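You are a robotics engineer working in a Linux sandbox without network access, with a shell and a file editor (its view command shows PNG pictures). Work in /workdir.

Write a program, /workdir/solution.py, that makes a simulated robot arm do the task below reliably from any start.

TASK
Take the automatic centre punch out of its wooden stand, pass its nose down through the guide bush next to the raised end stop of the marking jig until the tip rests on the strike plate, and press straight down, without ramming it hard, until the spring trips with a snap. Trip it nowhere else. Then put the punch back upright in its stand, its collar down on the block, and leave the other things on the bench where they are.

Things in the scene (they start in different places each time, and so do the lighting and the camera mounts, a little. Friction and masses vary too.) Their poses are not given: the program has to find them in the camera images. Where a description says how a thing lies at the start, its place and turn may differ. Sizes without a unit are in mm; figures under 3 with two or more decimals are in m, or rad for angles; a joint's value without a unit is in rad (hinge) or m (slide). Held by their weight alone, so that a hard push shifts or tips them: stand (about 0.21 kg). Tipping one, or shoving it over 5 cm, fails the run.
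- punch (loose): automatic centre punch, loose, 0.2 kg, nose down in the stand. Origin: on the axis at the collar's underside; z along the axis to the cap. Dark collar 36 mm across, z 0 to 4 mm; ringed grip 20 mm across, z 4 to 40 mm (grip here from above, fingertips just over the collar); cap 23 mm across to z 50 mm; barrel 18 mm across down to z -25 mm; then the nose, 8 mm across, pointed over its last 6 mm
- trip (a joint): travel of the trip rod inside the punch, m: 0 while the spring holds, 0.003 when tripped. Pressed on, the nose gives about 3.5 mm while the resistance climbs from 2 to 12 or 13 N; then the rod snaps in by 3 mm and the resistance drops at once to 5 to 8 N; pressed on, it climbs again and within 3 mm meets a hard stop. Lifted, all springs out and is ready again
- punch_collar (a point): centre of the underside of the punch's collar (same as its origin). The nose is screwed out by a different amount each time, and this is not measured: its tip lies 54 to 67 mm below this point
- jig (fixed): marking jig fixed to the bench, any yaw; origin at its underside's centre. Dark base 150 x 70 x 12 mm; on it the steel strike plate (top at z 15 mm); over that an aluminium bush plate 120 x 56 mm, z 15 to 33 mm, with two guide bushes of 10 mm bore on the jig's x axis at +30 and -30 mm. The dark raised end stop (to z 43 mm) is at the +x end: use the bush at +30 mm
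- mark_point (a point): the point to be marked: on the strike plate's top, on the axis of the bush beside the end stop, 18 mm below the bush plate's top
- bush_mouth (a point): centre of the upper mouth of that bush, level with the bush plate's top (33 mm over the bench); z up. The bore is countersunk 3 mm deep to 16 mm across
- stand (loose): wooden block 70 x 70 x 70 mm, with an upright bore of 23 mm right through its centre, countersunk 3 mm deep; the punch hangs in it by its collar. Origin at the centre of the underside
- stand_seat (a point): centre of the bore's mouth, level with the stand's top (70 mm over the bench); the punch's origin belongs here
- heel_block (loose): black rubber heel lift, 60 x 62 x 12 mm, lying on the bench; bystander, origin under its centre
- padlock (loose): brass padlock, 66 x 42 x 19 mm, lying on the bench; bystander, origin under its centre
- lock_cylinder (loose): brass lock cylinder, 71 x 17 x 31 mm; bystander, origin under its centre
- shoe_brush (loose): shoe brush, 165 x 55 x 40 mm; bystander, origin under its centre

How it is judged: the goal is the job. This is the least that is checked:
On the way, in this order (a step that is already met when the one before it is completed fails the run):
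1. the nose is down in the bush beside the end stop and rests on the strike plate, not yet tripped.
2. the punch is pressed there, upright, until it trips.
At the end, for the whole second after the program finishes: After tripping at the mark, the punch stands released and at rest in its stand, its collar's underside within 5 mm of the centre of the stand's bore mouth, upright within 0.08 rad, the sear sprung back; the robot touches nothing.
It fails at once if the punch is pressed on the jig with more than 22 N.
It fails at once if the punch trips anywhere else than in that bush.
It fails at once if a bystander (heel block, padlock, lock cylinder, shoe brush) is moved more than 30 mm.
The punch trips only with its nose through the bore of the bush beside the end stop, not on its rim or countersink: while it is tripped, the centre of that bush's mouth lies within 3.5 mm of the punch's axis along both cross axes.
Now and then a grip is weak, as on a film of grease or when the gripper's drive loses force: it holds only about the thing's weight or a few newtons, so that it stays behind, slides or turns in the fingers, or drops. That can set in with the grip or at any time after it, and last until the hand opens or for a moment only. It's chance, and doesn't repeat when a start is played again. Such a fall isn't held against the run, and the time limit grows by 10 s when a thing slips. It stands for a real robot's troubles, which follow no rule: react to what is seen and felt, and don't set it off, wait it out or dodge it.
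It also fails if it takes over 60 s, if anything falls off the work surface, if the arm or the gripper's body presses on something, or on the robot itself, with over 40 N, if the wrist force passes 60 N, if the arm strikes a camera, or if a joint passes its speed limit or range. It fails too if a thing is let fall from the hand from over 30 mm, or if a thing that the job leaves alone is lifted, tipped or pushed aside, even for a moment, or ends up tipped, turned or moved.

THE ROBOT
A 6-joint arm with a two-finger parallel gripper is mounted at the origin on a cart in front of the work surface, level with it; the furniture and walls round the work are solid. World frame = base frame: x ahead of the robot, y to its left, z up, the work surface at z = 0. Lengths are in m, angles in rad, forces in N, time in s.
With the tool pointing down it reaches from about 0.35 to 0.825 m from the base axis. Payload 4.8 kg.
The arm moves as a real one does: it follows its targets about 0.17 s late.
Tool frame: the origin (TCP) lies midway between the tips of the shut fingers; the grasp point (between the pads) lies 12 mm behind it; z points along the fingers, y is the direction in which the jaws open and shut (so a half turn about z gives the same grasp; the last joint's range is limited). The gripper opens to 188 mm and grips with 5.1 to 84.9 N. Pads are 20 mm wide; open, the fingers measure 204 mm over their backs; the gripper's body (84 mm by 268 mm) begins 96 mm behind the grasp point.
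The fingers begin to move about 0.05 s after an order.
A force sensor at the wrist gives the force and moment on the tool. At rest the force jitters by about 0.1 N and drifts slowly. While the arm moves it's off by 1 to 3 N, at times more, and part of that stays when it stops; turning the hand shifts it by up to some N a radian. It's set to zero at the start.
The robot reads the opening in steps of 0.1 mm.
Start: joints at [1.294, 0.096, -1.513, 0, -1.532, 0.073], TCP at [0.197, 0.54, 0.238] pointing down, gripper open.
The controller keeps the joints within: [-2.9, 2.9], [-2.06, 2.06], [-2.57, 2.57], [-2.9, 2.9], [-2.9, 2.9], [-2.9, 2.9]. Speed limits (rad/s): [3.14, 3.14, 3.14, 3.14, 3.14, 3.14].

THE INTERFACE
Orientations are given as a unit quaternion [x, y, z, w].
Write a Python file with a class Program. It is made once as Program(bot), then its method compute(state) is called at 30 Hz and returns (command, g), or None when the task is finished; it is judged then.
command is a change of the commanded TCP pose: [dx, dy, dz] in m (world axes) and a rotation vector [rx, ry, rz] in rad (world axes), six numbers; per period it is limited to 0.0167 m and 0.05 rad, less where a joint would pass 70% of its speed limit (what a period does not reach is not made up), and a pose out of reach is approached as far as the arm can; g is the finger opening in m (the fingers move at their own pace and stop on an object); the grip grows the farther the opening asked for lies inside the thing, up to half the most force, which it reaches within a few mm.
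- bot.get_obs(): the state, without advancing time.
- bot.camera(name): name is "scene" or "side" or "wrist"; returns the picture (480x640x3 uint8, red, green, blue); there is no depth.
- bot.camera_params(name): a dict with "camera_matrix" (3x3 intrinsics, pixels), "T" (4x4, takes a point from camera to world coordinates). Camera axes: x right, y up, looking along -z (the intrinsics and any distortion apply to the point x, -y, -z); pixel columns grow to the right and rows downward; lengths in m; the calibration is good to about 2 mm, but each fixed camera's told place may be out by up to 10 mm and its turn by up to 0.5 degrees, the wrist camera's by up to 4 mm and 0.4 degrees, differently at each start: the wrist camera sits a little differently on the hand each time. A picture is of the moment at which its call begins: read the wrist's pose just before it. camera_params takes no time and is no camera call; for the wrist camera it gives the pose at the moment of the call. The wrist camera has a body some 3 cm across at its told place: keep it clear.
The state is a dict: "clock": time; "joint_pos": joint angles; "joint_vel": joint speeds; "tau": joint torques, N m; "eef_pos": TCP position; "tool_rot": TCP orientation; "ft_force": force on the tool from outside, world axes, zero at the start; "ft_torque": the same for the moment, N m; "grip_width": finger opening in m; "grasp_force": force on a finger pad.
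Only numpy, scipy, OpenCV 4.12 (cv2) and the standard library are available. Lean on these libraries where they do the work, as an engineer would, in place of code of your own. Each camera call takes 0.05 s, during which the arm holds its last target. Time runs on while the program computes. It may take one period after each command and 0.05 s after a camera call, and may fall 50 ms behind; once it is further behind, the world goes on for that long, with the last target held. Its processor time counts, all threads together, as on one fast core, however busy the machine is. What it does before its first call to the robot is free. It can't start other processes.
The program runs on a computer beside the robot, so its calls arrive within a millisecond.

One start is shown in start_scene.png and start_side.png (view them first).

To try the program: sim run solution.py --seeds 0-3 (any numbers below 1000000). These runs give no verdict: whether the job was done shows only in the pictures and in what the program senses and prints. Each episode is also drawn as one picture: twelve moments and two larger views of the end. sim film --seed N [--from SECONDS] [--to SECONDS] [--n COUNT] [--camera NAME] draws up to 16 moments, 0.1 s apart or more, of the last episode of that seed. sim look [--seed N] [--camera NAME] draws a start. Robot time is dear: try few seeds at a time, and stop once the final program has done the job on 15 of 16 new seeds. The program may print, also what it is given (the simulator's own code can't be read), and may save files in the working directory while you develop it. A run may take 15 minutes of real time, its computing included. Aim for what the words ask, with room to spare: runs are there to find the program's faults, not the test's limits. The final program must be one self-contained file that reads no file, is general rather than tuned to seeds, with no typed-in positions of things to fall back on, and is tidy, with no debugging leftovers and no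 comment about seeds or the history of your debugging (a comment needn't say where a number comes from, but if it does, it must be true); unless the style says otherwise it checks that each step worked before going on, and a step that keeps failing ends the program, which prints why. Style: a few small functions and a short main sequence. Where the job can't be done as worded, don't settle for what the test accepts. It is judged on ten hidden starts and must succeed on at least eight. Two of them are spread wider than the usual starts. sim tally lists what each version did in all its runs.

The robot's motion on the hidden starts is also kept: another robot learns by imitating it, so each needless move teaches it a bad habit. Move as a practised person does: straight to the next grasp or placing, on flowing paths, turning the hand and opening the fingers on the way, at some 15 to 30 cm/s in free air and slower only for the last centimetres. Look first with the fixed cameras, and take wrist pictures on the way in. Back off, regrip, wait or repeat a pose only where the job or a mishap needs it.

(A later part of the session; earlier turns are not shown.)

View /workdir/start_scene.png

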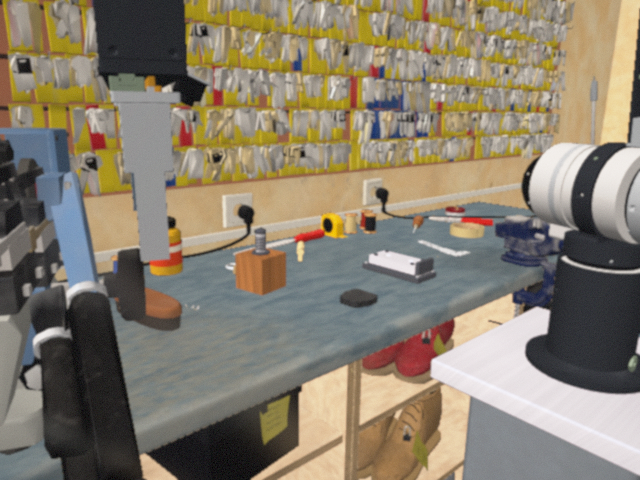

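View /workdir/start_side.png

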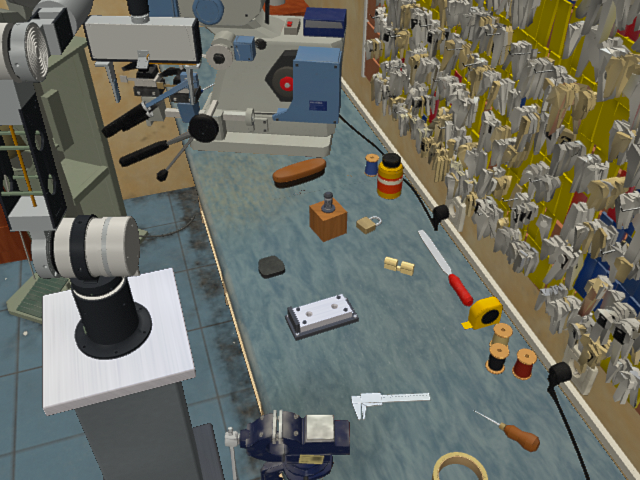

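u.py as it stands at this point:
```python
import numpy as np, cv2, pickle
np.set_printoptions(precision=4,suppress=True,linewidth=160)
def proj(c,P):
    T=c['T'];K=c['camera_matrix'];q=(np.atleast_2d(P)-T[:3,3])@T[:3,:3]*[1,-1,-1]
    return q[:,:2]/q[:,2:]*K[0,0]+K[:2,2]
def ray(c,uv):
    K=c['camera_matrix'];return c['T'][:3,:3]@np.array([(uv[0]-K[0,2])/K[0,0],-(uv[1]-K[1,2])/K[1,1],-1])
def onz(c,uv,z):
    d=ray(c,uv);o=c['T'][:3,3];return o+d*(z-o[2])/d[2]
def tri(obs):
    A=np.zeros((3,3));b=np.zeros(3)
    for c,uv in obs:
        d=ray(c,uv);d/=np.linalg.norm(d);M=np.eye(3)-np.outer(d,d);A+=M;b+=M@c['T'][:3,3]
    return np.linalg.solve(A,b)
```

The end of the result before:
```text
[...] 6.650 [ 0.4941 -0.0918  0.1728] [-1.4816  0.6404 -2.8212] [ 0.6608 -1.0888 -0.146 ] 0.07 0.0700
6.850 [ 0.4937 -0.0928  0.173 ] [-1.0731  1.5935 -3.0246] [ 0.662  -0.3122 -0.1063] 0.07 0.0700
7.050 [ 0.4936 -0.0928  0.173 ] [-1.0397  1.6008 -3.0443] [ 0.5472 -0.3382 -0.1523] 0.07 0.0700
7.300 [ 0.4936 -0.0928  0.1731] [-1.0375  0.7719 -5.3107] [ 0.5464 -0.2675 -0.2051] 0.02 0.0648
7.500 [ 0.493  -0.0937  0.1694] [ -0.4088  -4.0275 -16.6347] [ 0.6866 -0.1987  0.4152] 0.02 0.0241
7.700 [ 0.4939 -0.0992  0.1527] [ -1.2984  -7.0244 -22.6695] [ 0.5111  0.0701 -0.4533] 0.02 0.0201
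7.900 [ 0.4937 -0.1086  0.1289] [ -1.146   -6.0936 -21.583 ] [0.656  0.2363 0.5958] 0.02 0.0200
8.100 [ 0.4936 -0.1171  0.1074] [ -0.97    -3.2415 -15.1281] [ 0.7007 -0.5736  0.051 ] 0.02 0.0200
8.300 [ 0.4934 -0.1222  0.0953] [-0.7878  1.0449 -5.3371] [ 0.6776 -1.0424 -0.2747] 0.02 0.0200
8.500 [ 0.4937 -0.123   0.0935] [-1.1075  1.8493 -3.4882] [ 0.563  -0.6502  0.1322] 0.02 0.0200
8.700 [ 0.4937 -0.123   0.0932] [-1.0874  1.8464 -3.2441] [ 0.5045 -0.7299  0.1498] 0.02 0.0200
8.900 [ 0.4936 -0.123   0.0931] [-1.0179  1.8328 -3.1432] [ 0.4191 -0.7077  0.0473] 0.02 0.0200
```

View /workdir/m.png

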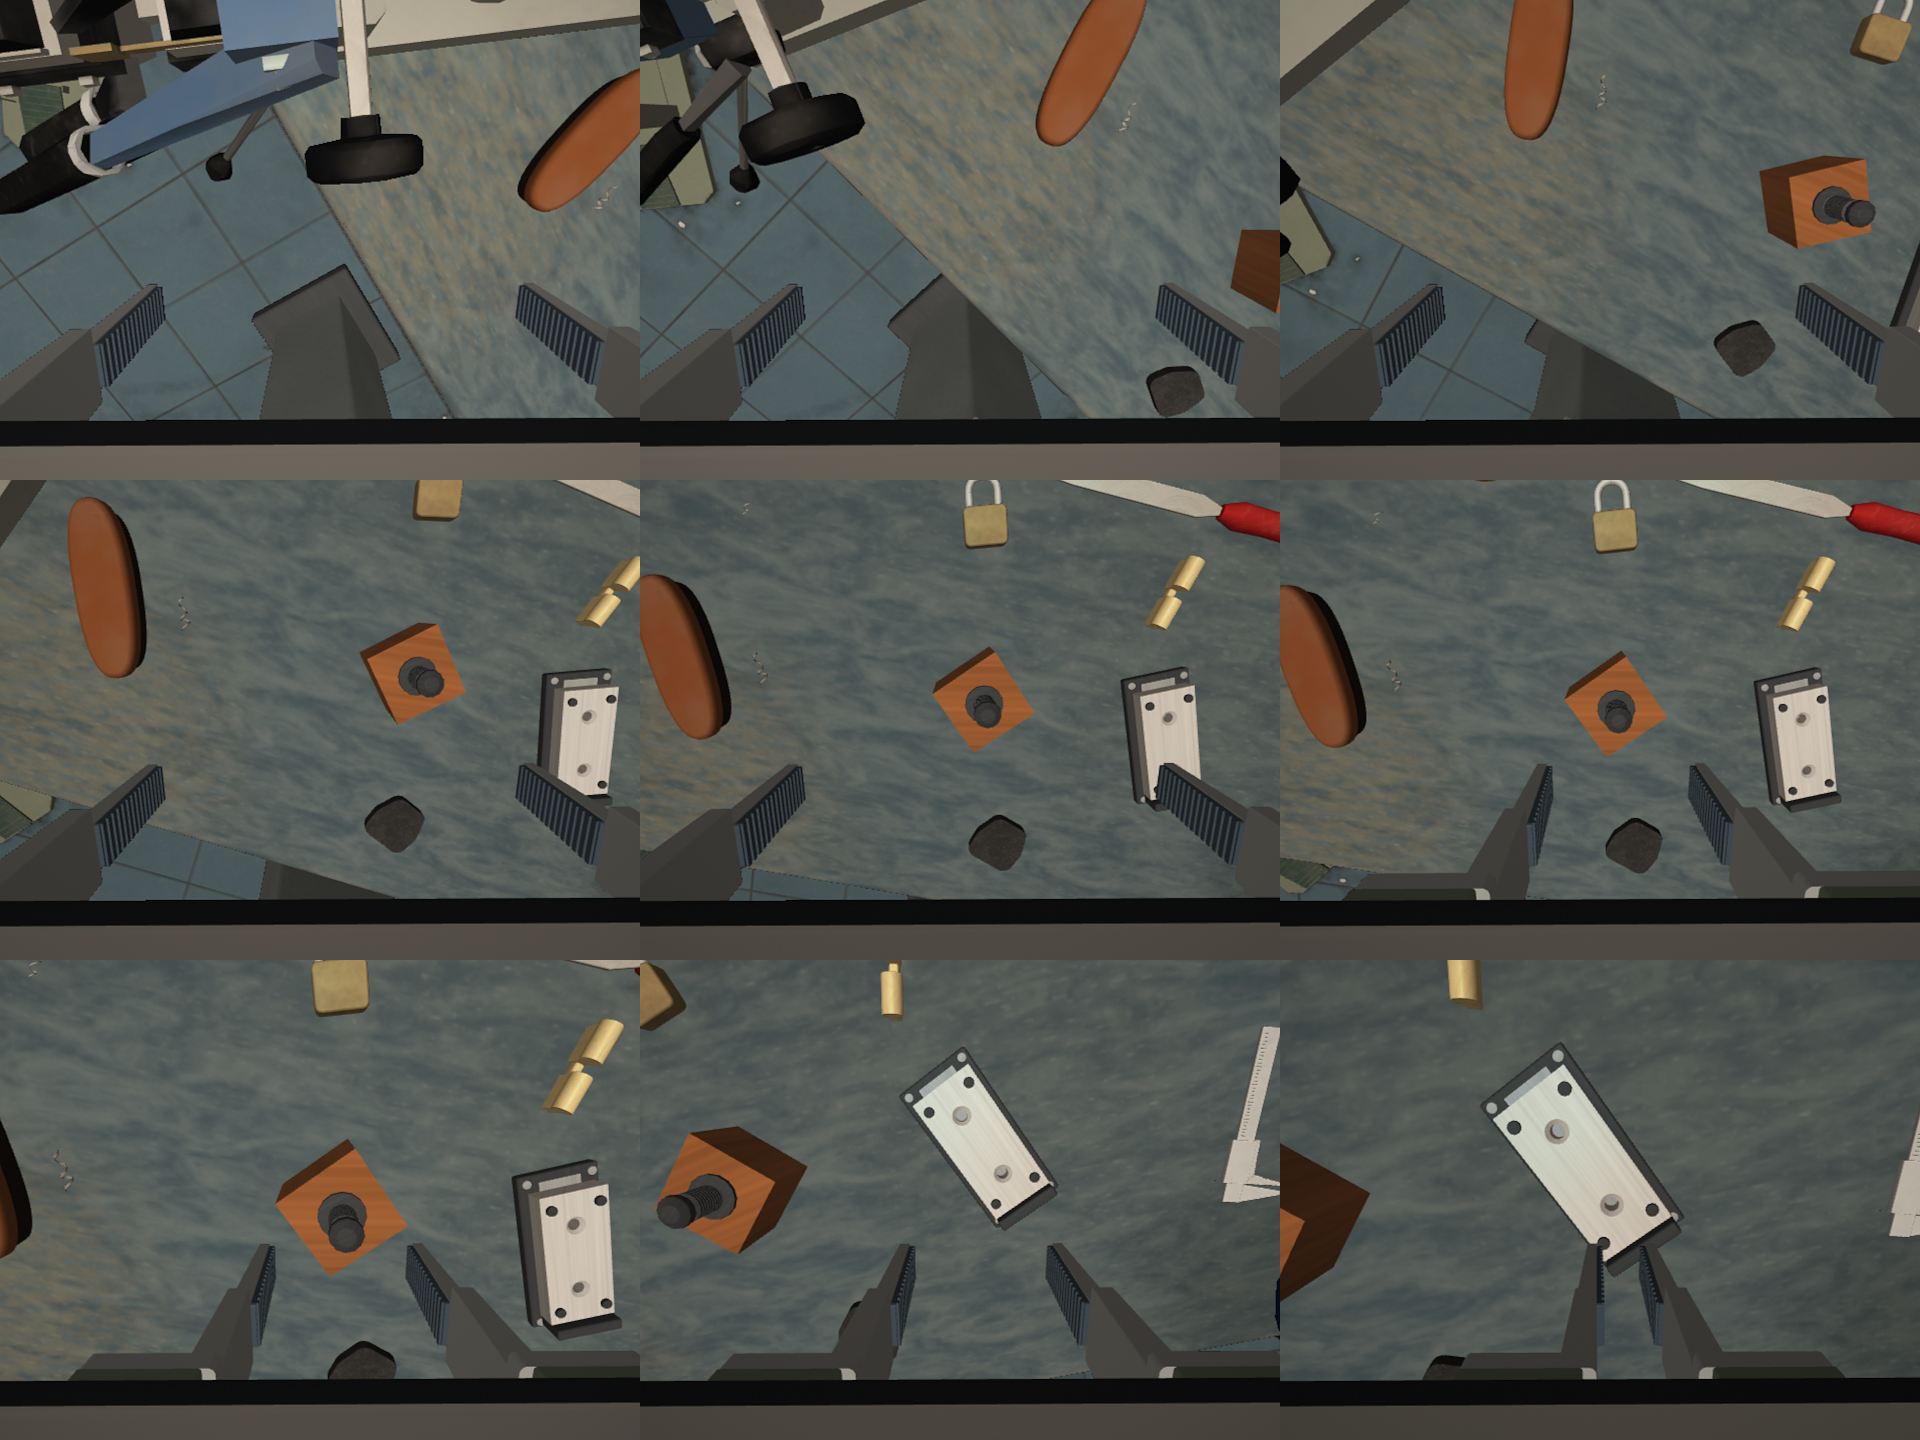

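```bash
cd /workdir; python3 -c "
from u import *
log,pics=pickle.load(open('ex0.pkl','rb'))
def z(im,x,y,w,h,k): return cv2.resize(im[y:y+h,x:x+w,::-1],None,fx=k,fy=k,interpolation=cv2.INTER_CUBIC)
g=lambda a:(255*(a/255.)**.6).astype('u1')
a=g(z(pics[-3][3],260,160,160,160,5));b=z(pics[-1][3],180,70,266,266,3);b=cv2.resize(b,(800,800))
c=g(z(pics[5][3],60,270,160,160,5));d=g(z(pics[-1][3],260,270,160,160,5))
cv2.imwrite('m.png',np.vstack([np.hstack([a,b]),np.hstack([c,d])]))
"
```

View /workdir/m.png

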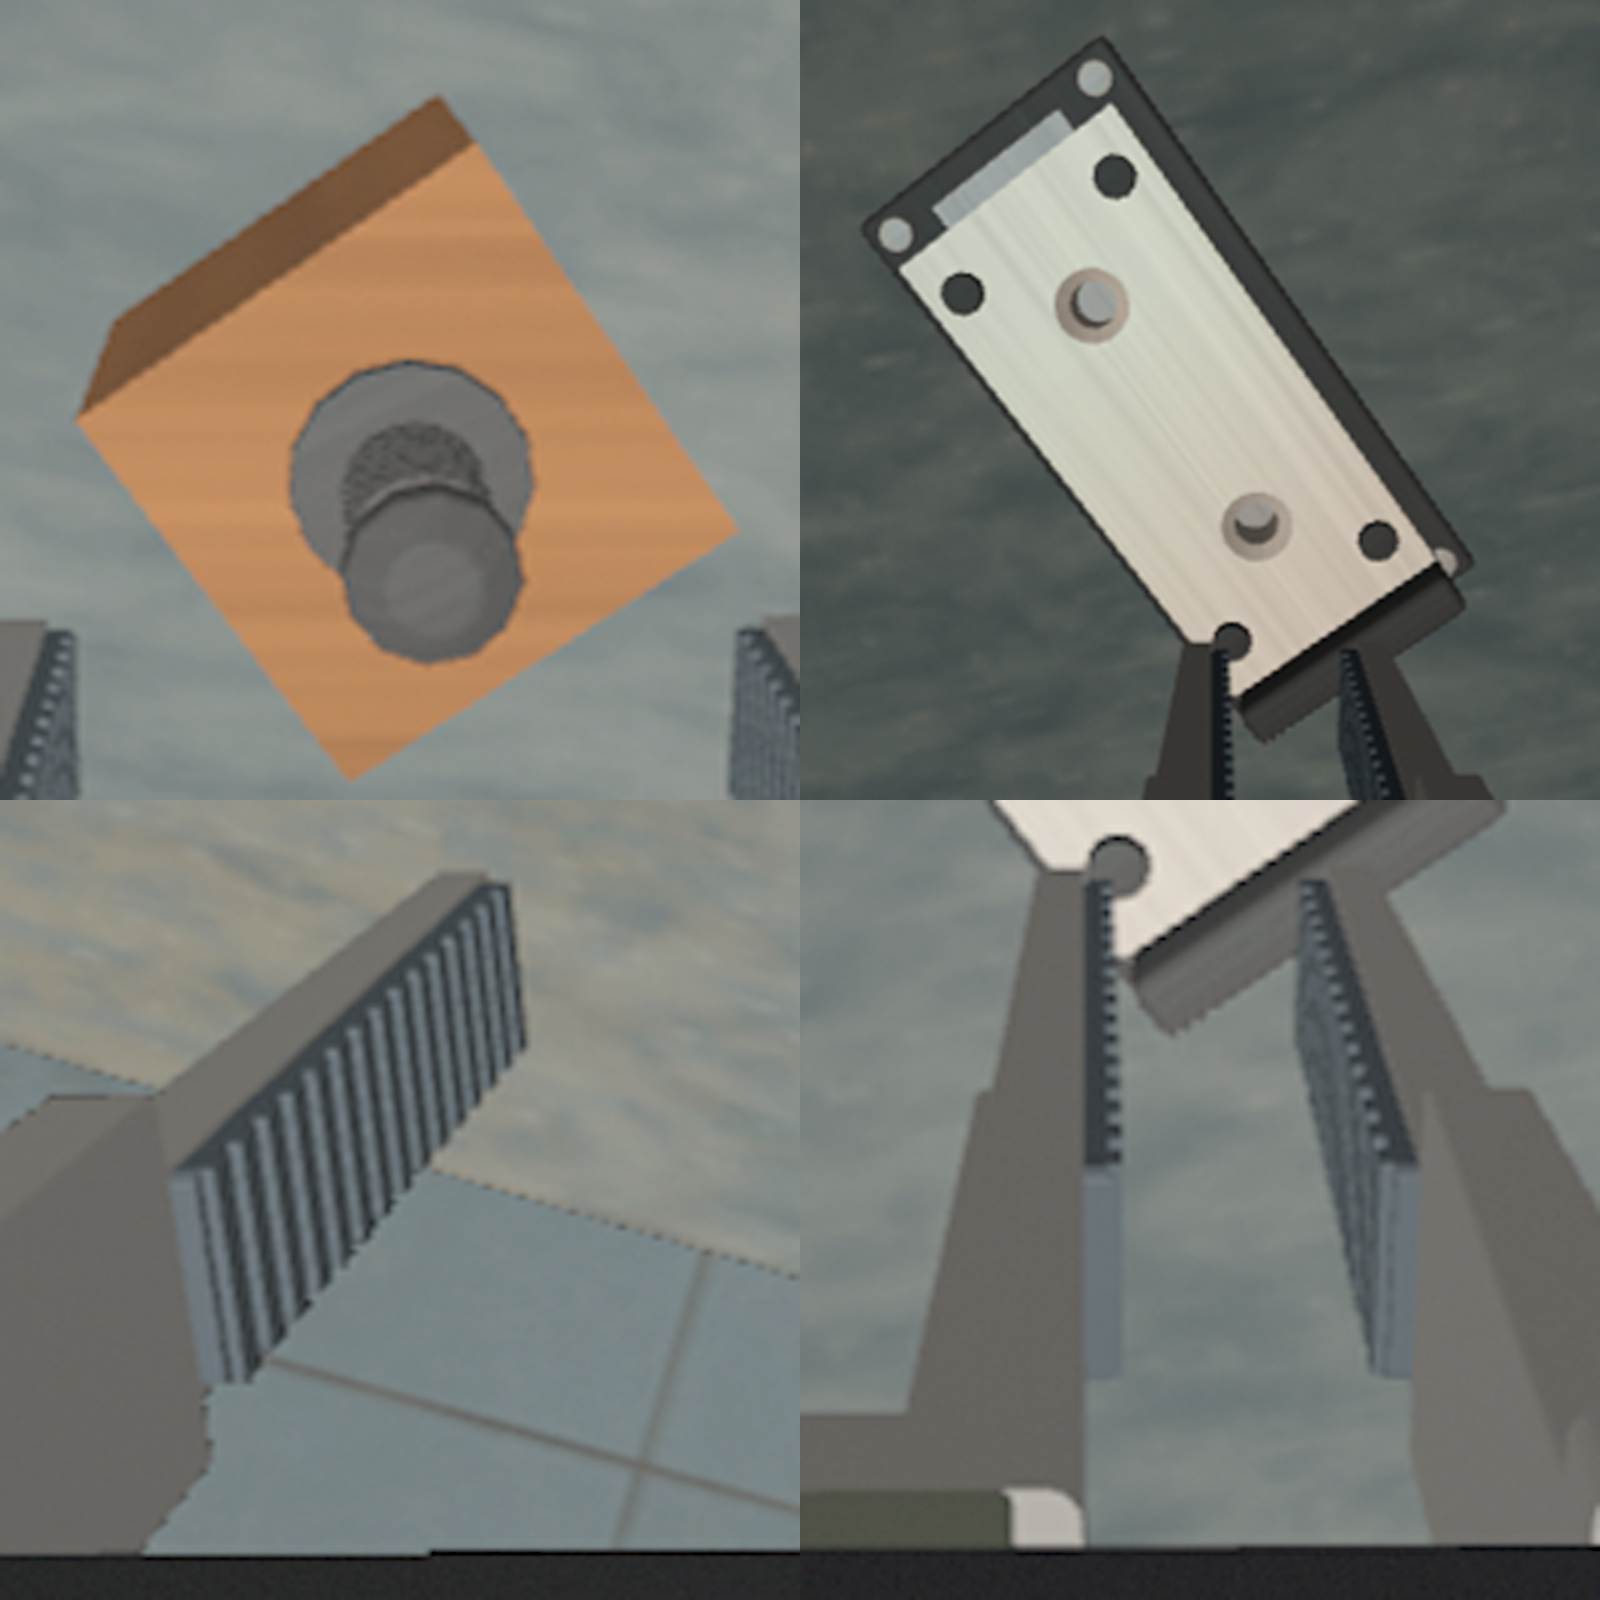

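```bash
cd /workdir; cat > an.py <<'E'
from u import *
from scipy.optimize import least_squares
from scipy.spatial.transform import Rotation as R
log,pics=pickle.load(open('ex0.pkl','rb'))
t=np.array([l[0]['clock'] for l in log]);P=np.array([l[0]['eef_pos'] for l in log]);C=np.array([l[1] for l in log])
for l in log[:16]: print('%.3f'%l[0]['clock'],l[0]['eef_pos']*1e3,l[1]*1e3,l[0]['tool_rot'])
print(R.from_quat(log[-1][0]['tool_rot']).as_euler('xyz'))
from scipy.signal import lfilter
tt=np.arange(0,t[-1],.002)
Ci=np.array([np.interp(tt,t,C[:,k]) for k in range(3)]).T
def sim(x):
    y=Ci-Ci[0]
    for T in x[1:3]:
        a=np.exp(-.002/T); y=lfilter([1-a],[1,-a],y,axis=0)
    return np.array([np.interp(t-x[0],tt,y[:,k]) for k in range(3)]).T+Ci[0]+x[3:]
r=least_squares(lambda x:(sim(x)-P)[15:].ravel()*1e3,[.05,.05,.03,0,0,0],bounds=([0,1e-3,1e-3,-1,-1,-1],1));print(r.x,r.fun.std());print(r.fun.reshape(-1,3)[::8])
for k in (-2,-1):
  n,st,c,im=pics[k]
  g=cv2.cvtColor(im,cv2.COLOR_RGB2GRAY);m=(g>120).astype('u1')
  cs,h=cv2.findContours(m,cv2.RETR_CCOMP,cv2.CHAIN_APPROX_NONE)
  for q,hh in zip(cs,h[0]):
    if hh[3]>=0 and cv2.contourArea(q)>30:
      M=cv2.moments(q);print(onz(c,(M['m10']/M['m00'],M['m01']/M['m00']),.033)*1e3,M['m00'])
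  big=max(cs,key=cv2.contourArea)[:,0]
  print(cv2.minAreaRect(np.float32([onz(c,p,.033)[:2]*1e3 for p in big])))
E
python3 an.py
```

```text
0.000 [195.9902 541.6989 235.3592] [195.9902 541.6989 235.3592] [ 0.8196  0.5729 -0.0021 -0.0013]
0.083 [196.0177 541.7108 235.382 ] [196.1597 541.4863 235.3615] [ 0.8197  0.5729 -0.002  -0.0013]
0.117 [196.007  541.7203 235.4068] [196.6624 540.8559 235.3682] [ 0.8196  0.5729 -0.002  -0.0013]
0.150 [195.9997 541.7197 235.3911] [197.4894 539.8188 235.3793] [ 0.8196  0.5729 -0.002  -0.0013]
0.183 [195.9851 541.7137 235.3826] [198.6321 538.3858 235.3946] [ 0.8196  0.5729 -0.002  -0.0013]
0.217 [195.9875 541.7111 235.3665] [200.0816 536.568  235.414 ] [ 0.8196  0.5729 -0.0021 -0.0013]
0.250 [196.0611 541.6674 235.4344] [201.8292 534.3764 235.4374] [ 0.8197  0.5728 -0.002  -0.0014]
0.283 [196.3052 541.4565 236.0642] [203.8661 531.8219 235.4647] [ 0.82    0.5724 -0.0016 -0.0017]
0.317 [196.8515 541.0253 237.2104] [206.1836 528.9156 235.4957] [ 0.8204  0.5718 -0.0007 -0.0022]
0.350 [197.4539 539.9148 238.0473] [208.7729 525.6685 235.5303] [ 0.8209  0.5711  0.     -0.0023]
0.383 [198.6825 538.0145 238.4096] [211.6251 522.0915 235.5685] [ 0.8219  0.5696  0.0001 -0.0025]
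0.417 [201.2467 535.0582 238.5449] [214.7317 518.1957 235.6101] [ 0.8235  0.5674  0.0002 -0.0019]
0.450 [203.8492 531.8557 238.6325] [218.0837 513.9921 235.655 ] [ 0.8254  0.5645  0.0002 -0.0014]
0.533 [210.8438 523.0129 238.8906] [221.6724 509.4915 235.703 ] [ 0.831   0.5563  0.0001 -0.0007]
0.567 [213.6563 519.4198 239.0787] [225.4891 504.7052 235.7541] [ 0.8331  0.5531 -0.0003 -0.0002]
0.600 [216.3749 516.1598 239.0898] [229.5249 499.6439 235.8081] [ 0.8352  0.55   -0.0004  0.0001]
[ 3.137  -0.0018 -0.1995]
[ 0.1017  0.0311  0.0311  0.001  -0.0016  0.0033] 0.9316508085265098
[[ 1.0846 -1.7187 -0.1387]
 [-0.491  -0.0467 -0.1162]
 [-3.3261  1.7479 -0.3372]
 [-0.928  -1.0184 -0.4957]
 [-1.6683  0.3691 -0.4828]
 [ 2.6256  1.7617 -0.0411]
 [ 2.7146  2.8811 -0.1684]
 [ 2.3071  2.9293 -0.2533]
 [ 0.1804 -0.1976  0.2617]
 [-0.5438 -0.4734  0.2057]
 [-0.1941 -0.297   0.1981]
 [-0.7714 -0.2587 -1.601 ]
 [-0.5855 -0.2598 -0.0069]
 [ 0.0706 -0.0933 -0.5576]
 [-0.097  -0.138  -0.6594]
 [-0.1394 -0.1676  0.0007]
 [ 0.093  -0.04    0.5262]
 [-0.1642 -1.9736  2.2175]
 [-0.3348 -0.1225  0.4493]
 [-0.6286 -0.2943  0.2742]
 [-0.6552 -0.5936  0.2727]
 [ 0.0816  1.3555  0.3885]
 [-0.0394 -0.0036  0.2841]
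 [-0.005  -0.0265  0.2591]
 [ 0.6149 -0.3714  0.358 ]
 [-0.2254 -1.6513 -0.9881]
 [-0.0686 -0.8155 -0.0531]
 [ 0.1745 -0.3123 -0.4846]
 [-0.0259  0.2142 -0.2103]
 [-0.0551  0.1989  0.0954]
 [ 0.0102  0.1845  0.1828]]
[ 480.8634 -113.8092   33.    ] 90.5
[ 497.8128 -150.485    33.    ] 96.5
[ 504.574  -124.5965   33.    ] 55.0
[568.8989 -73.3819  33.    ] 99.5
[ 585.7409 -110.2589   33.    ] 108.0
((535.4176635742188, -111.94190216064453), (130.6226043701172, 59.94244384765625), 24.083784103393555)
[ 497.1821 -150.71     33.    ] 157.0
[ 504.8939 -124.4181   33.    ] 106.5
[559.7012 -97.4189  33.    ] 75.0
[568.6757 -73.2111  33.    ] 175.0
[ 585.5923 -110.1891   33.    ] 178.5
((534.3654174804688, -112.83280181884766), (130.37403869628906, 59.624263763427734), 25.236413955688477)
```

```bash
cd /workdir; cat > p1.py <<'E'
"""Take the centre punch from its stand, trip it in the jig's bush, put it back."""
from collections import deque, namedtuple

import cv2
import numpy as np
from scipy.ndimage import map_coordinates
from scipy.optimize import least_squares
from scipy.spatial.transform import Rotation

cv2.setNumThreads(1)

DT = 1 / 30
UP = np.array([0.0, 0.0, 1.0])
BENCH = np.array([[0.28, -0.42], [0.78, 0.48]])  # the area that is searched
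STAND_TOP = 0.070
COLLAR_TOP = 0.004
BUSH_MOUTH = np.array([0.030, 0.0, 0.033])       # in the jig's frame
STRIKE_TOP = 0.015
NOSE_MIN, NOSE_MAX = 0.054, 0.067                # tip below the collar
SCREWS = [(x, y) for x in (-0.048, 0.048) for y in (-0.020, 0.020)]
SCREW_RADIUS, SCREW_TOP = 0.0045, 0.034


# ---------------------------------------------------------------- shapes

def box(x, y, z):
    return np.array([[a, b, c] for a in x for b in y for c in z], float)


def circle(radius, z, centre=(0, 0), n=16):
    a = np.arange(n) * 2 * np.pi / n
    return np.c_[centre[0] + radius * np.cos(a), centre[1] + radius * np.sin(a), np.full(n, z)]


def cylinder(radius, z0, z1):
    return np.vstack([circle(radius, z0), circle(radius, z1)])


def place(points, pose):
    """Points of a thing that stands on the bench at pose = (x, y, yaw), in the world."""
    c, s = np.cos(pose[2]), np.sin(pose[2])
    return points @ np.array([[c, s, 0], [-s, c, 0], [0, 0, 1]]) + [pose[0], pose[1], 0]


def round_edge(radius, z, centre=(0, 0), n=16):
    """Points on a circle and their outward normals."""
    return np.hstack([circle(radius, z, centre, n), circle(1, 0, n=n)])


def square_edge(half, z):
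    side = np.array([[half, t, z] for t in np.linspace(-0.8 * half, 0.8 * half, 9)])
    turns = [(0, 0, k * np.pi / 2) for k in range(4)]
    return np.vstack([np.hstack([place(side, t), place(np.tile([1.0, 0, 0], (9, 1)), t)])
                      for t in turns])


def orange(rgb):
    return np.clip(rgb[..., 0] - rgb[..., 2], 0, None)


def wood(rgb):
    return np.clip(4 * (rgb[..., 0] - rgb[..., 1]) / (rgb[..., 0] + 20) - 0.3, 0, 1) * \
        np.sqrt(orange(rgb))


def white(rgb):
    return np.minimum(np.minimum(rgb[..., 0], rgb[..., 1]), rgb[..., 2])


PUNCH = [cylinder(0.018, 0, 0.004), cylinder(0.010, 0.004, 0.040), cylinder(0.0115, 0.040, 0.050)]
NOSE = [cylinder(0.009, -0.025, 0), cylinder(0.004, -0.058, -0.025)]

# A model: convex solids with their shade (painted in order), the height of the plane it is
# matched in, the cue it shows in, and edges (points, normals) across which edge_cue falls.
Model = namedtuple("Model", "solids height cue edges edge_cue")
BLOCK = [(box((-0.035, 0.035), (-0.035, 0.035), (0, STAND_TOP)), 0.7),
         (box((-0.035, 0.035), (-0.035, 0.035), (STAND_TOP,)), 1.0)]
FULL_STAND = Model(BLOCK + [(s + STAND_TOP * UP, -0.3) for s in PUNCH],
                   STAND_TOP, wood, square_edge(0.035, STAND_TOP), orange)
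EMPTY_STAND = FULL_STAND._replace(solids=BLOCK + [(circle(0.0115, STAND_TOP), 0.4)])
JIG = Model([(box((-0.075, 0.075), (-0.035, 0.035), (0, 0.012)), -0.35),
             (box((-0.068, 0.060), (-0.018, 0.018), (0.015,)), 0.5),
             (box((-0.060, 0.060), (-0.028, 0.028), (0.015, 0.033)), 0.1),
             (box((0.060, 0.070), (-0.028, 0.028), (0.012, 0.033)), -0.4),
             (box((-0.060, 0.060), (-0.028, 0.028), (0.033,)), 1.0),
             (box((0.060, 0.070), (-0.028, 0.028), (0.033, 0.043)), -0.4)]
            + [(circle(0.007, 0.033, (x, 0)), 0.5) for x in (-0.03, 0.03)]
            + [(circle(SCREW_RADIUS, SCREW_TOP, c), -0.3) for c in SCREWS],
            0.033, white,
            np.vstack([round_edge(SCREW_RADIUS, SCREW_TOP, c, 12) * [1, 1, 1, -1, -1, 1]
                       for c in SCREWS]), white)


# ---------------------------------------------------------------- vision

class View:
    """A picture with its camera; `hidden` marks the pixels that the hand covers."""

    def __init__(self, image, K, T):
        self.image, self.K, self.T = image, K, T
        self.hidden = np.zeros(image.shape[:2], np.uint8)

    def project(self, points):
        return pixels((points - self.T[:3, 3]) @ self.T[:3, :3], self.K)

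    def hide(self, solids):
        for solid in solids:
            hull = cv2.convexHull(np.int32(self.project(solid)))
            cv2.fillConvexPoly(self.hidden, hull, 1)
            cv2.polylines(self.hidden, [hull], True, 1, 7)

    def shows(self, uv):
        """Which of these pixels lie in the picture and clear of the hand."""
        u, v = np.int32(uv).T
        inside = (u > 6) & (u < 633) & (v > 6) & (v < 473)
        return inside & (self.hidden[np.clip(v, 0, 479), np.clip(u, 0, 639)] == 0)


def pixels(q, K):
    """Pixel positions of points given in camera axes."""
    return q[:, :2] * [1, -1] / -q[:, 2:] * K[0, 0] + K[:2, 2]


def top_view(view, model, corner, size, step):
    """The model's cue, resampled on its plane; what can't be seen is made neutral."""
    x, y = np.meshgrid(*(corner[k] + step * np.arange(size[k]) for k in (0, 1)))
    uv = view.project(np.c_[x.ravel(), y.ravel(), np.full(x.size, model.height)])
    grid = np.float32(uv).reshape(*x.shape, 2)
    cue = model.cue(np.float32(cv2.remap(view.image, grid, None, cv2.INTER_LINEAR)))
    seen = view.shows(uv).reshape(x.shape)
    cue[~seen] = np.median(cue[seen]) if seen.any() else 0
    return cue


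def template(view, model, pose, half, step):
    """How the model at this pose looks in the top view."""
    eye = view.T[:3, 3]
    out = np.zeros((2 * half + 1, 2 * half + 1), np.float32)
    for solid, shade in model.solids:
        rays = place(solid, pose) - eye
        flat = eye[:2] + rays[:, :2] * (model.height - eye[2]) / rays[:, 2:]
        hull = cv2.convexHull(np.int32(((flat - pose[:2]) / step + half) * 16))
        cv2.fillConvexPoly(out, hull, shade, shift=4)
    return cv2.blur(out, (2, 2), anchor=(0, 0)) if False else out


def match(view, model, centre, reach, yaws, step):
    """Best pose of the model within `reach` of `centre`, and its correlation."""
    half = int(0.09 / step)
    cells = np.int32(np.broadcast_to(reach, 2) / step)
    cue = top_view(view, model, centre - (cells + half) * step, 2 * (cells + half) + 1, step)
    found = []
    for yaw in yaws:
        shape = template(view, model, np.r_[centre, yaw], half, step)
        _, score, _, at = cv2.minMaxLoc(cv2.matchTemplate(cue, shape, cv2.TM_CCOEFF_NORMED))
        found.append((np.r_[centre + (at - cells) * step, yaw], score))
    return max(found, key=lambda f: f[1])


def search_bench(view, model, turn):
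    """Find a thing anywhere on the bench; `turn` is the range of yaws that look different."""
    yaws = np.arange(0, turn, np.radians(15))
    pose, _ = match(view, model, BENCH.mean(0), np.ptp(BENCH, axis=0) / 2, yaws, 0.004)
    yaws = pose[2] + np.radians([-12, -8, -4, 0, 4, 8, 12])
    yaws = np.r_[yaws, yaws + turn / 2]
    return match(view, model, pose[:2], 0.02, yaws, 0.002)


def find_edges(view, cue, points, normals, reach):
    """Where the cue first falls sharply along each normal: (found, pixel, normal in the picture)."""
    uv = view.project(points)
    along = view.project(points + 1e-4 * np.cross(UP, normals)) - uv
    across = along[:, ::-1] * [-1, 1] / np.linalg.norm(along, axis=1, keepdims=True)
    s = np.arange(-reach - 1, reach + 1.01, 0.5)
    grid = np.float32(uv[:, None] + s[:, None] * across[:, None])
    profile = cue(np.float32(cv2.remap(view.image, grid, None, cv2.INTER_LINEAR)))
    fall = np.clip(profile[:, :-2] - profile[:, 2:], 0, None)
    inner = fall[:, 1:-1]
    peaks = (inner >= fall[:, :-2]) & (inner >= fall[:, 2:]) & \
        (inner > np.maximum(8, 0.45 * fall.max(1, keepdims=True)))
    near = np.abs(np.arange(fall.shape[1]) - 1 - peaks.argmax(1)[:, None]) <= 2
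    shift = (near * fall) @ s[1:-1] / ((near * fall).sum(1) + 1e-9)
    found = peaks.any(1) & view.shows(grid[:, 0]) & view.shows(grid[:, -1])
    return found, uv + shift[:, None] * across, across


def rigid(offset, rotation):
    T = np.eye(4)
    T[:3, :3], T[:3, 3] = rotation.as_matrix(), offset
    return T


class Survey:
    """Poses of the stand and the jig, fitted to all wrist pictures together with the error of
    the wrist camera's mount."""

    MOUNT_SPREAD = np.array([0.003] * 3 + [0.005] * 3)

    def __init__(self, poses):
        self.mount = np.zeros(6)
        self.poses = list(poses)
        self.sights = []

    def correction(self, mount=None):
        mount = self.mount if mount is None else mount
        return rigid(mount[:3], Rotation.from_rotvec(mount[3:]))

    def measure(self, view, model, index, reach):
        """Add what a wrist view shows of thing `index`; say whether it was seen."""
        pose = self.poses[index]
        if view.shows(view.project(place(model.edges[:, :3], pose))).mean() < 0.6:
            return False
        yaws = pose[2] + np.radians([-6, -3, 0, 3, 6] if reach > 0.01 else [0])
        pose, score = match(view, model, pose[:2], reach, yaws, 0.0015)
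        points, normals = model.edges[:, :3], place(model.edges[:, 3:], (0, 0, pose[2]))
        found, uv, across = find_edges(view, model.edge_cue, place(points, pose), normals, 4)
        if score < 0.55 or found.mean() < 0.45:
            return False
        told = view.T @ np.linalg.inv(self.correction())
        self.poses[index] = pose
        self.sights.append((index, told, view.K, points[found], uv[found], across[found]))
        self.refit()
        return True

    def residuals(self, x):
        fix = self.correction(x[:6])
        out = [x[:6] / self.MOUNT_SPREAD, x[6:] - np.concatenate(self.poses)]
        for index, told, K, points, uv, across in self.sights:
            T = told @ fix
            q = (place(points, x[6 + 3 * index:][:3]) - T[:3, 3]) @ T[:3, :3]
            out.append(2 * ((pixels(q, K) - uv) * across).sum(1))
        return np.concatenate(out)

    def refit(self):
        start = np.concatenate([self.mount] + self.poses)
        x = least_squares(self.residuals, start, loss="soft_l1", x_scale=0.003, max_nfev=6).x
        self.mount, self.poses = x[:6], list(x[6:].reshape(-1, 3))
E
sed -i 's/return cv2.blur(out, (2, 2), anchor=(0, 0)) if False else out/return out/' p1.py
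cat > t1.py <<'E'
from u import *
import time
from p1 import *
d=pickle.load(open('data/s00.pkl','rb'));c=d['side'][0]
ims=[d['side'][1]]+[cv2.imread('pics/look_%d.png'%i)[:,:,::-1].copy() for i in range(1,10)]+[pickle.load(open('data/s01.pkl','rb'))['side'][1],cv2.imread('start_side.png')[:,:,::-1].copy()]
out=[]
for im in ims:
    v=View(im,c['camera_matrix'],c['T']);t=time.process_time()
    s=search_bench(v,FULL_STAND,np.pi/2);j=search_bench(v,JIG,2*np.pi);t=time.process_time()-t
    print(s,j,'flip',match(v,JIG,j[0][:2],.02,[j[0][2]+np.pi],.002)[1],t)
    o=im[:,:,::-1].copy()
    for p in v.project(place(FULL_STAND.edges[:,:3],s[0])): o[int(p[1]+.5),int(p[0]+.5)]=(0,255,0)
    cv2.circle(o,tuple(np.int32(v.project(place(BUSH_MOUTH[None],j[0]))[0]+.5)),3,(0,0,255))
    out.append(cv2.resize(o[140:380,220:460],None,fx=2,fy=2))
cv2.imwrite('m.png',np.vstack([np.hstack(out[i:i+4]) for i in (0,4,8)]))
v=View(ims[0],c['camera_matrix'],c['T'])
S=Survey([search_bench(v,FULL_STAND,np.pi/2)[0],search_bench(v,JIG,2*np.pi)[0]])
log,pics=pickle.load(open('ex0.pkl','rb'))
for n,st,c,im in pics:
  for i,m in enumerate((FULL_STAND,JIG)):
    v=View(im,c['camera_matrix'],c['T']@S.correction());t=time.process_time()
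    ok=S.measure(v,m,i,.035 if not any(s[0]==i for s in S.sights) else .008)
    if ok: print(i,len(S.sights[-1][3]),S.mount*1e3,S.poses[i]*1e3,'%.3f'%(time.process_time()-t),S.residuals(np.concatenate([S.mount]+S.poses))[12:].std()/2)
r=S.residuals(np.concatenate([S.mount]+S.poses))[12:]/2
for s in S.sights: print(s[0],r[:len(s[3])].round(1)); r=r[len(s[3]):]
E
python3 t1.py
```

View /workdir/m.png

```text
(array([ 0.406 , -0.17  , -0.2094]), 0.0) (array([ 0.526 , -0.112 ,  3.5256]), 0.9181646704673767) flip 0.8323816061019897 0.16908415700000012
(array([0.514 , 0.418 , 0.7156]), 0.18121337890625) (array([ 0.56  , -0.11  ,  4.4506]), 0.9070588946342468) flip 0.7666769027709961 0.14153565899999987
(array([ 0.362 ,  0.258 , -0.2094]), 0.0) (array([ 0.562 , -0.26  ,  0.4538]), 0.8559197187423706) flip 0.815593957901001 0.1462593699999999
(array([ 0.318 , -0.026 , -0.2094]), 0.0) (array([ 0.508, -0.2  ,  0.192]), 0.9061156511306763) flip 0.871216356754303 0.14430372000000014
(array([ 0.352 ,  0.302 , -0.2094]), 0.0) (array([ 0.42  , -0.16  ,  4.9742]), 0.9209638237953186) flip 0.8351544141769409 0.1434843240000001
(array([ 0.386 ,  0.358 , -0.2094]), 0.0) (array([ 0.608 , -0.23  ,  2.5482]), 0.898227334022522) flip 0.8565159440040588 0.14067911199999994
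(array([0.35  , 0.47  , 1.4312]), -0.004752253647893667) (array([ 0.598, -0.228,  5.236]), 0.9029162526130676) flip 0.8691182136535645 0.14023768199999997
(array([0.35  , 0.058 , 0.3142]), 0.0) (array([ 0.57  , -0.224 ,  5.1662]), 0.9311959147453308) flip 0.8820080161094666 0.13843234900000034
(array([0.56  , 0.134 , 0.9948]), 0.12696774303913116) (array([ 0.546, -0.236,  3.927]), 0.9282045364379883) flip 0.8111602067947388 0.1443644080000004
(array([0.362 , 0.146 , 0.0524]), 0.0) (array([ 0.558 , -0.13  ,  5.5676]), 0.9183993339538574) flip 0.8864397406578064 0.14330020700000023
(array([ 0.348 , -0.01  , -0.2094]), 0.02707313373684883) (array([ 0.522 , -0.19  ,  0.5934]), 0.9084510207176208) flip 0.8146129250526428 0.14257869200000028
(array([ 0.474 ,  0.43  , -0.2094]), 0.0) (array([ 0.424 , -0.152 ,  3.1416]), 0.9370290637016296) flip 0.8934220671653748 0.1464648900000003
1 40 [-0.0022  0.0947 -0.3531  1.4056  0.8464  0.2169] [ 537.2952 -112.6345 3571.3067] 0.038 0.49313794795499394
1 39 [-2.1915 -0.433  -0.1453 -0.5669  3.83   -2.9449] [ 533.8391 -110.1493 3571.3745] 0.013 0.756801007538332
1 48 [-3.1731 -0.282  -0.8617  0.9563  2.9027 -4.2103] [ 533.9467 -109.0223 3567.4861] 0.013 0.671174877676068
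1 48 [-3.2563  0.1579 -1.8875  2.5488 -0.5075 -6.4045] [ 534.8326 -109.9939 3565.8171] 0.015 0.6134361388081857
1 48 [-2.0229  1.5061 -1.5379  2.9173 -0.107  -9.6376] [ 535.7951 -110.7884 3562.118 ] 0.015 0.592765235969889
1 48 [ -1.6352   1.7181  -1.6626   2.4034  -0.4419 -10.7721] [ 535.6471 -111.3527 3561.347 ] 0.015 0.5707973756273862
1 [ 0.1  0.4  0.6  0.5  0.2 -0.3  0.1  0.4  0.5  0.3  0.   0.1  0.1  0.4  0.7  0.5  0.2 -0.1 -0.   0.3  0.7  0.7  0.3  0.1  2.8  0.2 -0.1  0.9  0.2  0.8  0.5
  0.2 -0.  -0.   0.2  0.8  1.   0.5  0.2 -0. ]
1 [ 0.1  0.4  0.2  0.  -0.1  0.1  0.2  0.1  0.4  0.3  0.1 -0.   0.1  0.7  0.6  0.1 -0.  -0.3  0.1  0.2  0.5  0.3  0.1 -0.   2.3  0.7  1.   3.6  1.9  0.4  0.5
  0.2 -0.1  0.2  3.4  1.3  1.7  3.7  1.5]
1 [ 0.1  0.4  0.3  0.2 -0.2 -0.1 -0.1  0.5  0.2  0.1 -0.  -0.   0.2  0.8  0.6  0.2  0.   0.1  0.1  0.2  0.5  0.3  0.  -0.1  0.6  0.7  0.2  0.2 -0.   0.   0.3
  0.4  0.6  0.1  0.1  0.   0.3  0.5  0.4  0.  -0.4 -0.2  0.4  0.4  0.9  0.4  0.3 -0. ]
1 [ 0.2  0.7  1.   0.8  0.   0.   0.4  0.4  0.6  0.3  0.1 -0.2  0.   0.8  1.1  0.8 -0.   0.   0.3  0.7  0.7  0.4  0.2  0.1  0.5  1.1  1.   0.4 -0.2  0.3  0.8
  1.   0.9  0.5  0.1  0.1  0.6  1.2  1.2  0.4 -0.   0.1  0.9  1.2  1.   0.3 -0.  -0. ]
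1 [-0.5 -0.3 -0.3 -0.2 -0.2 -0.1 -0.3 -0.3 -0.2 -0.  -0.1 -0.3 -0.  -0.3 -0.2 -0.1 -0.2 -0.2 -0.2 -0.1 -0.3 -0.4 -0.2 -0.3 -0.1 -0.  -0.2 -0.2 -0.2  0.1  0.1
  0.1  0.2 -0.2  0.2  0.  -0.  -0.3  0.3  0.  -0.1 -0.  -0.   0.1  0.1  0.  -0.1  0.1]
1 [-0.1 -0.1 -0.   0.2  0.1 -0.2 -0.2 -0.1  0.2 -0.   0.1  0.1 -0.  -0.3  0.1 -0.1 -0.2  0.1 -0.2  0.1 -0.2 -0.1 -0.1 -0.   0.3  0.1 -0.   0.2  0.2  0.2  0.2
 -0.1 -0.2  1.8 -1.6  0.4  0.3  0.5 -0.1 -0.  -0.1  0.3  0.2  0.2 -0.1 -0.3  0.3  0.5]
```

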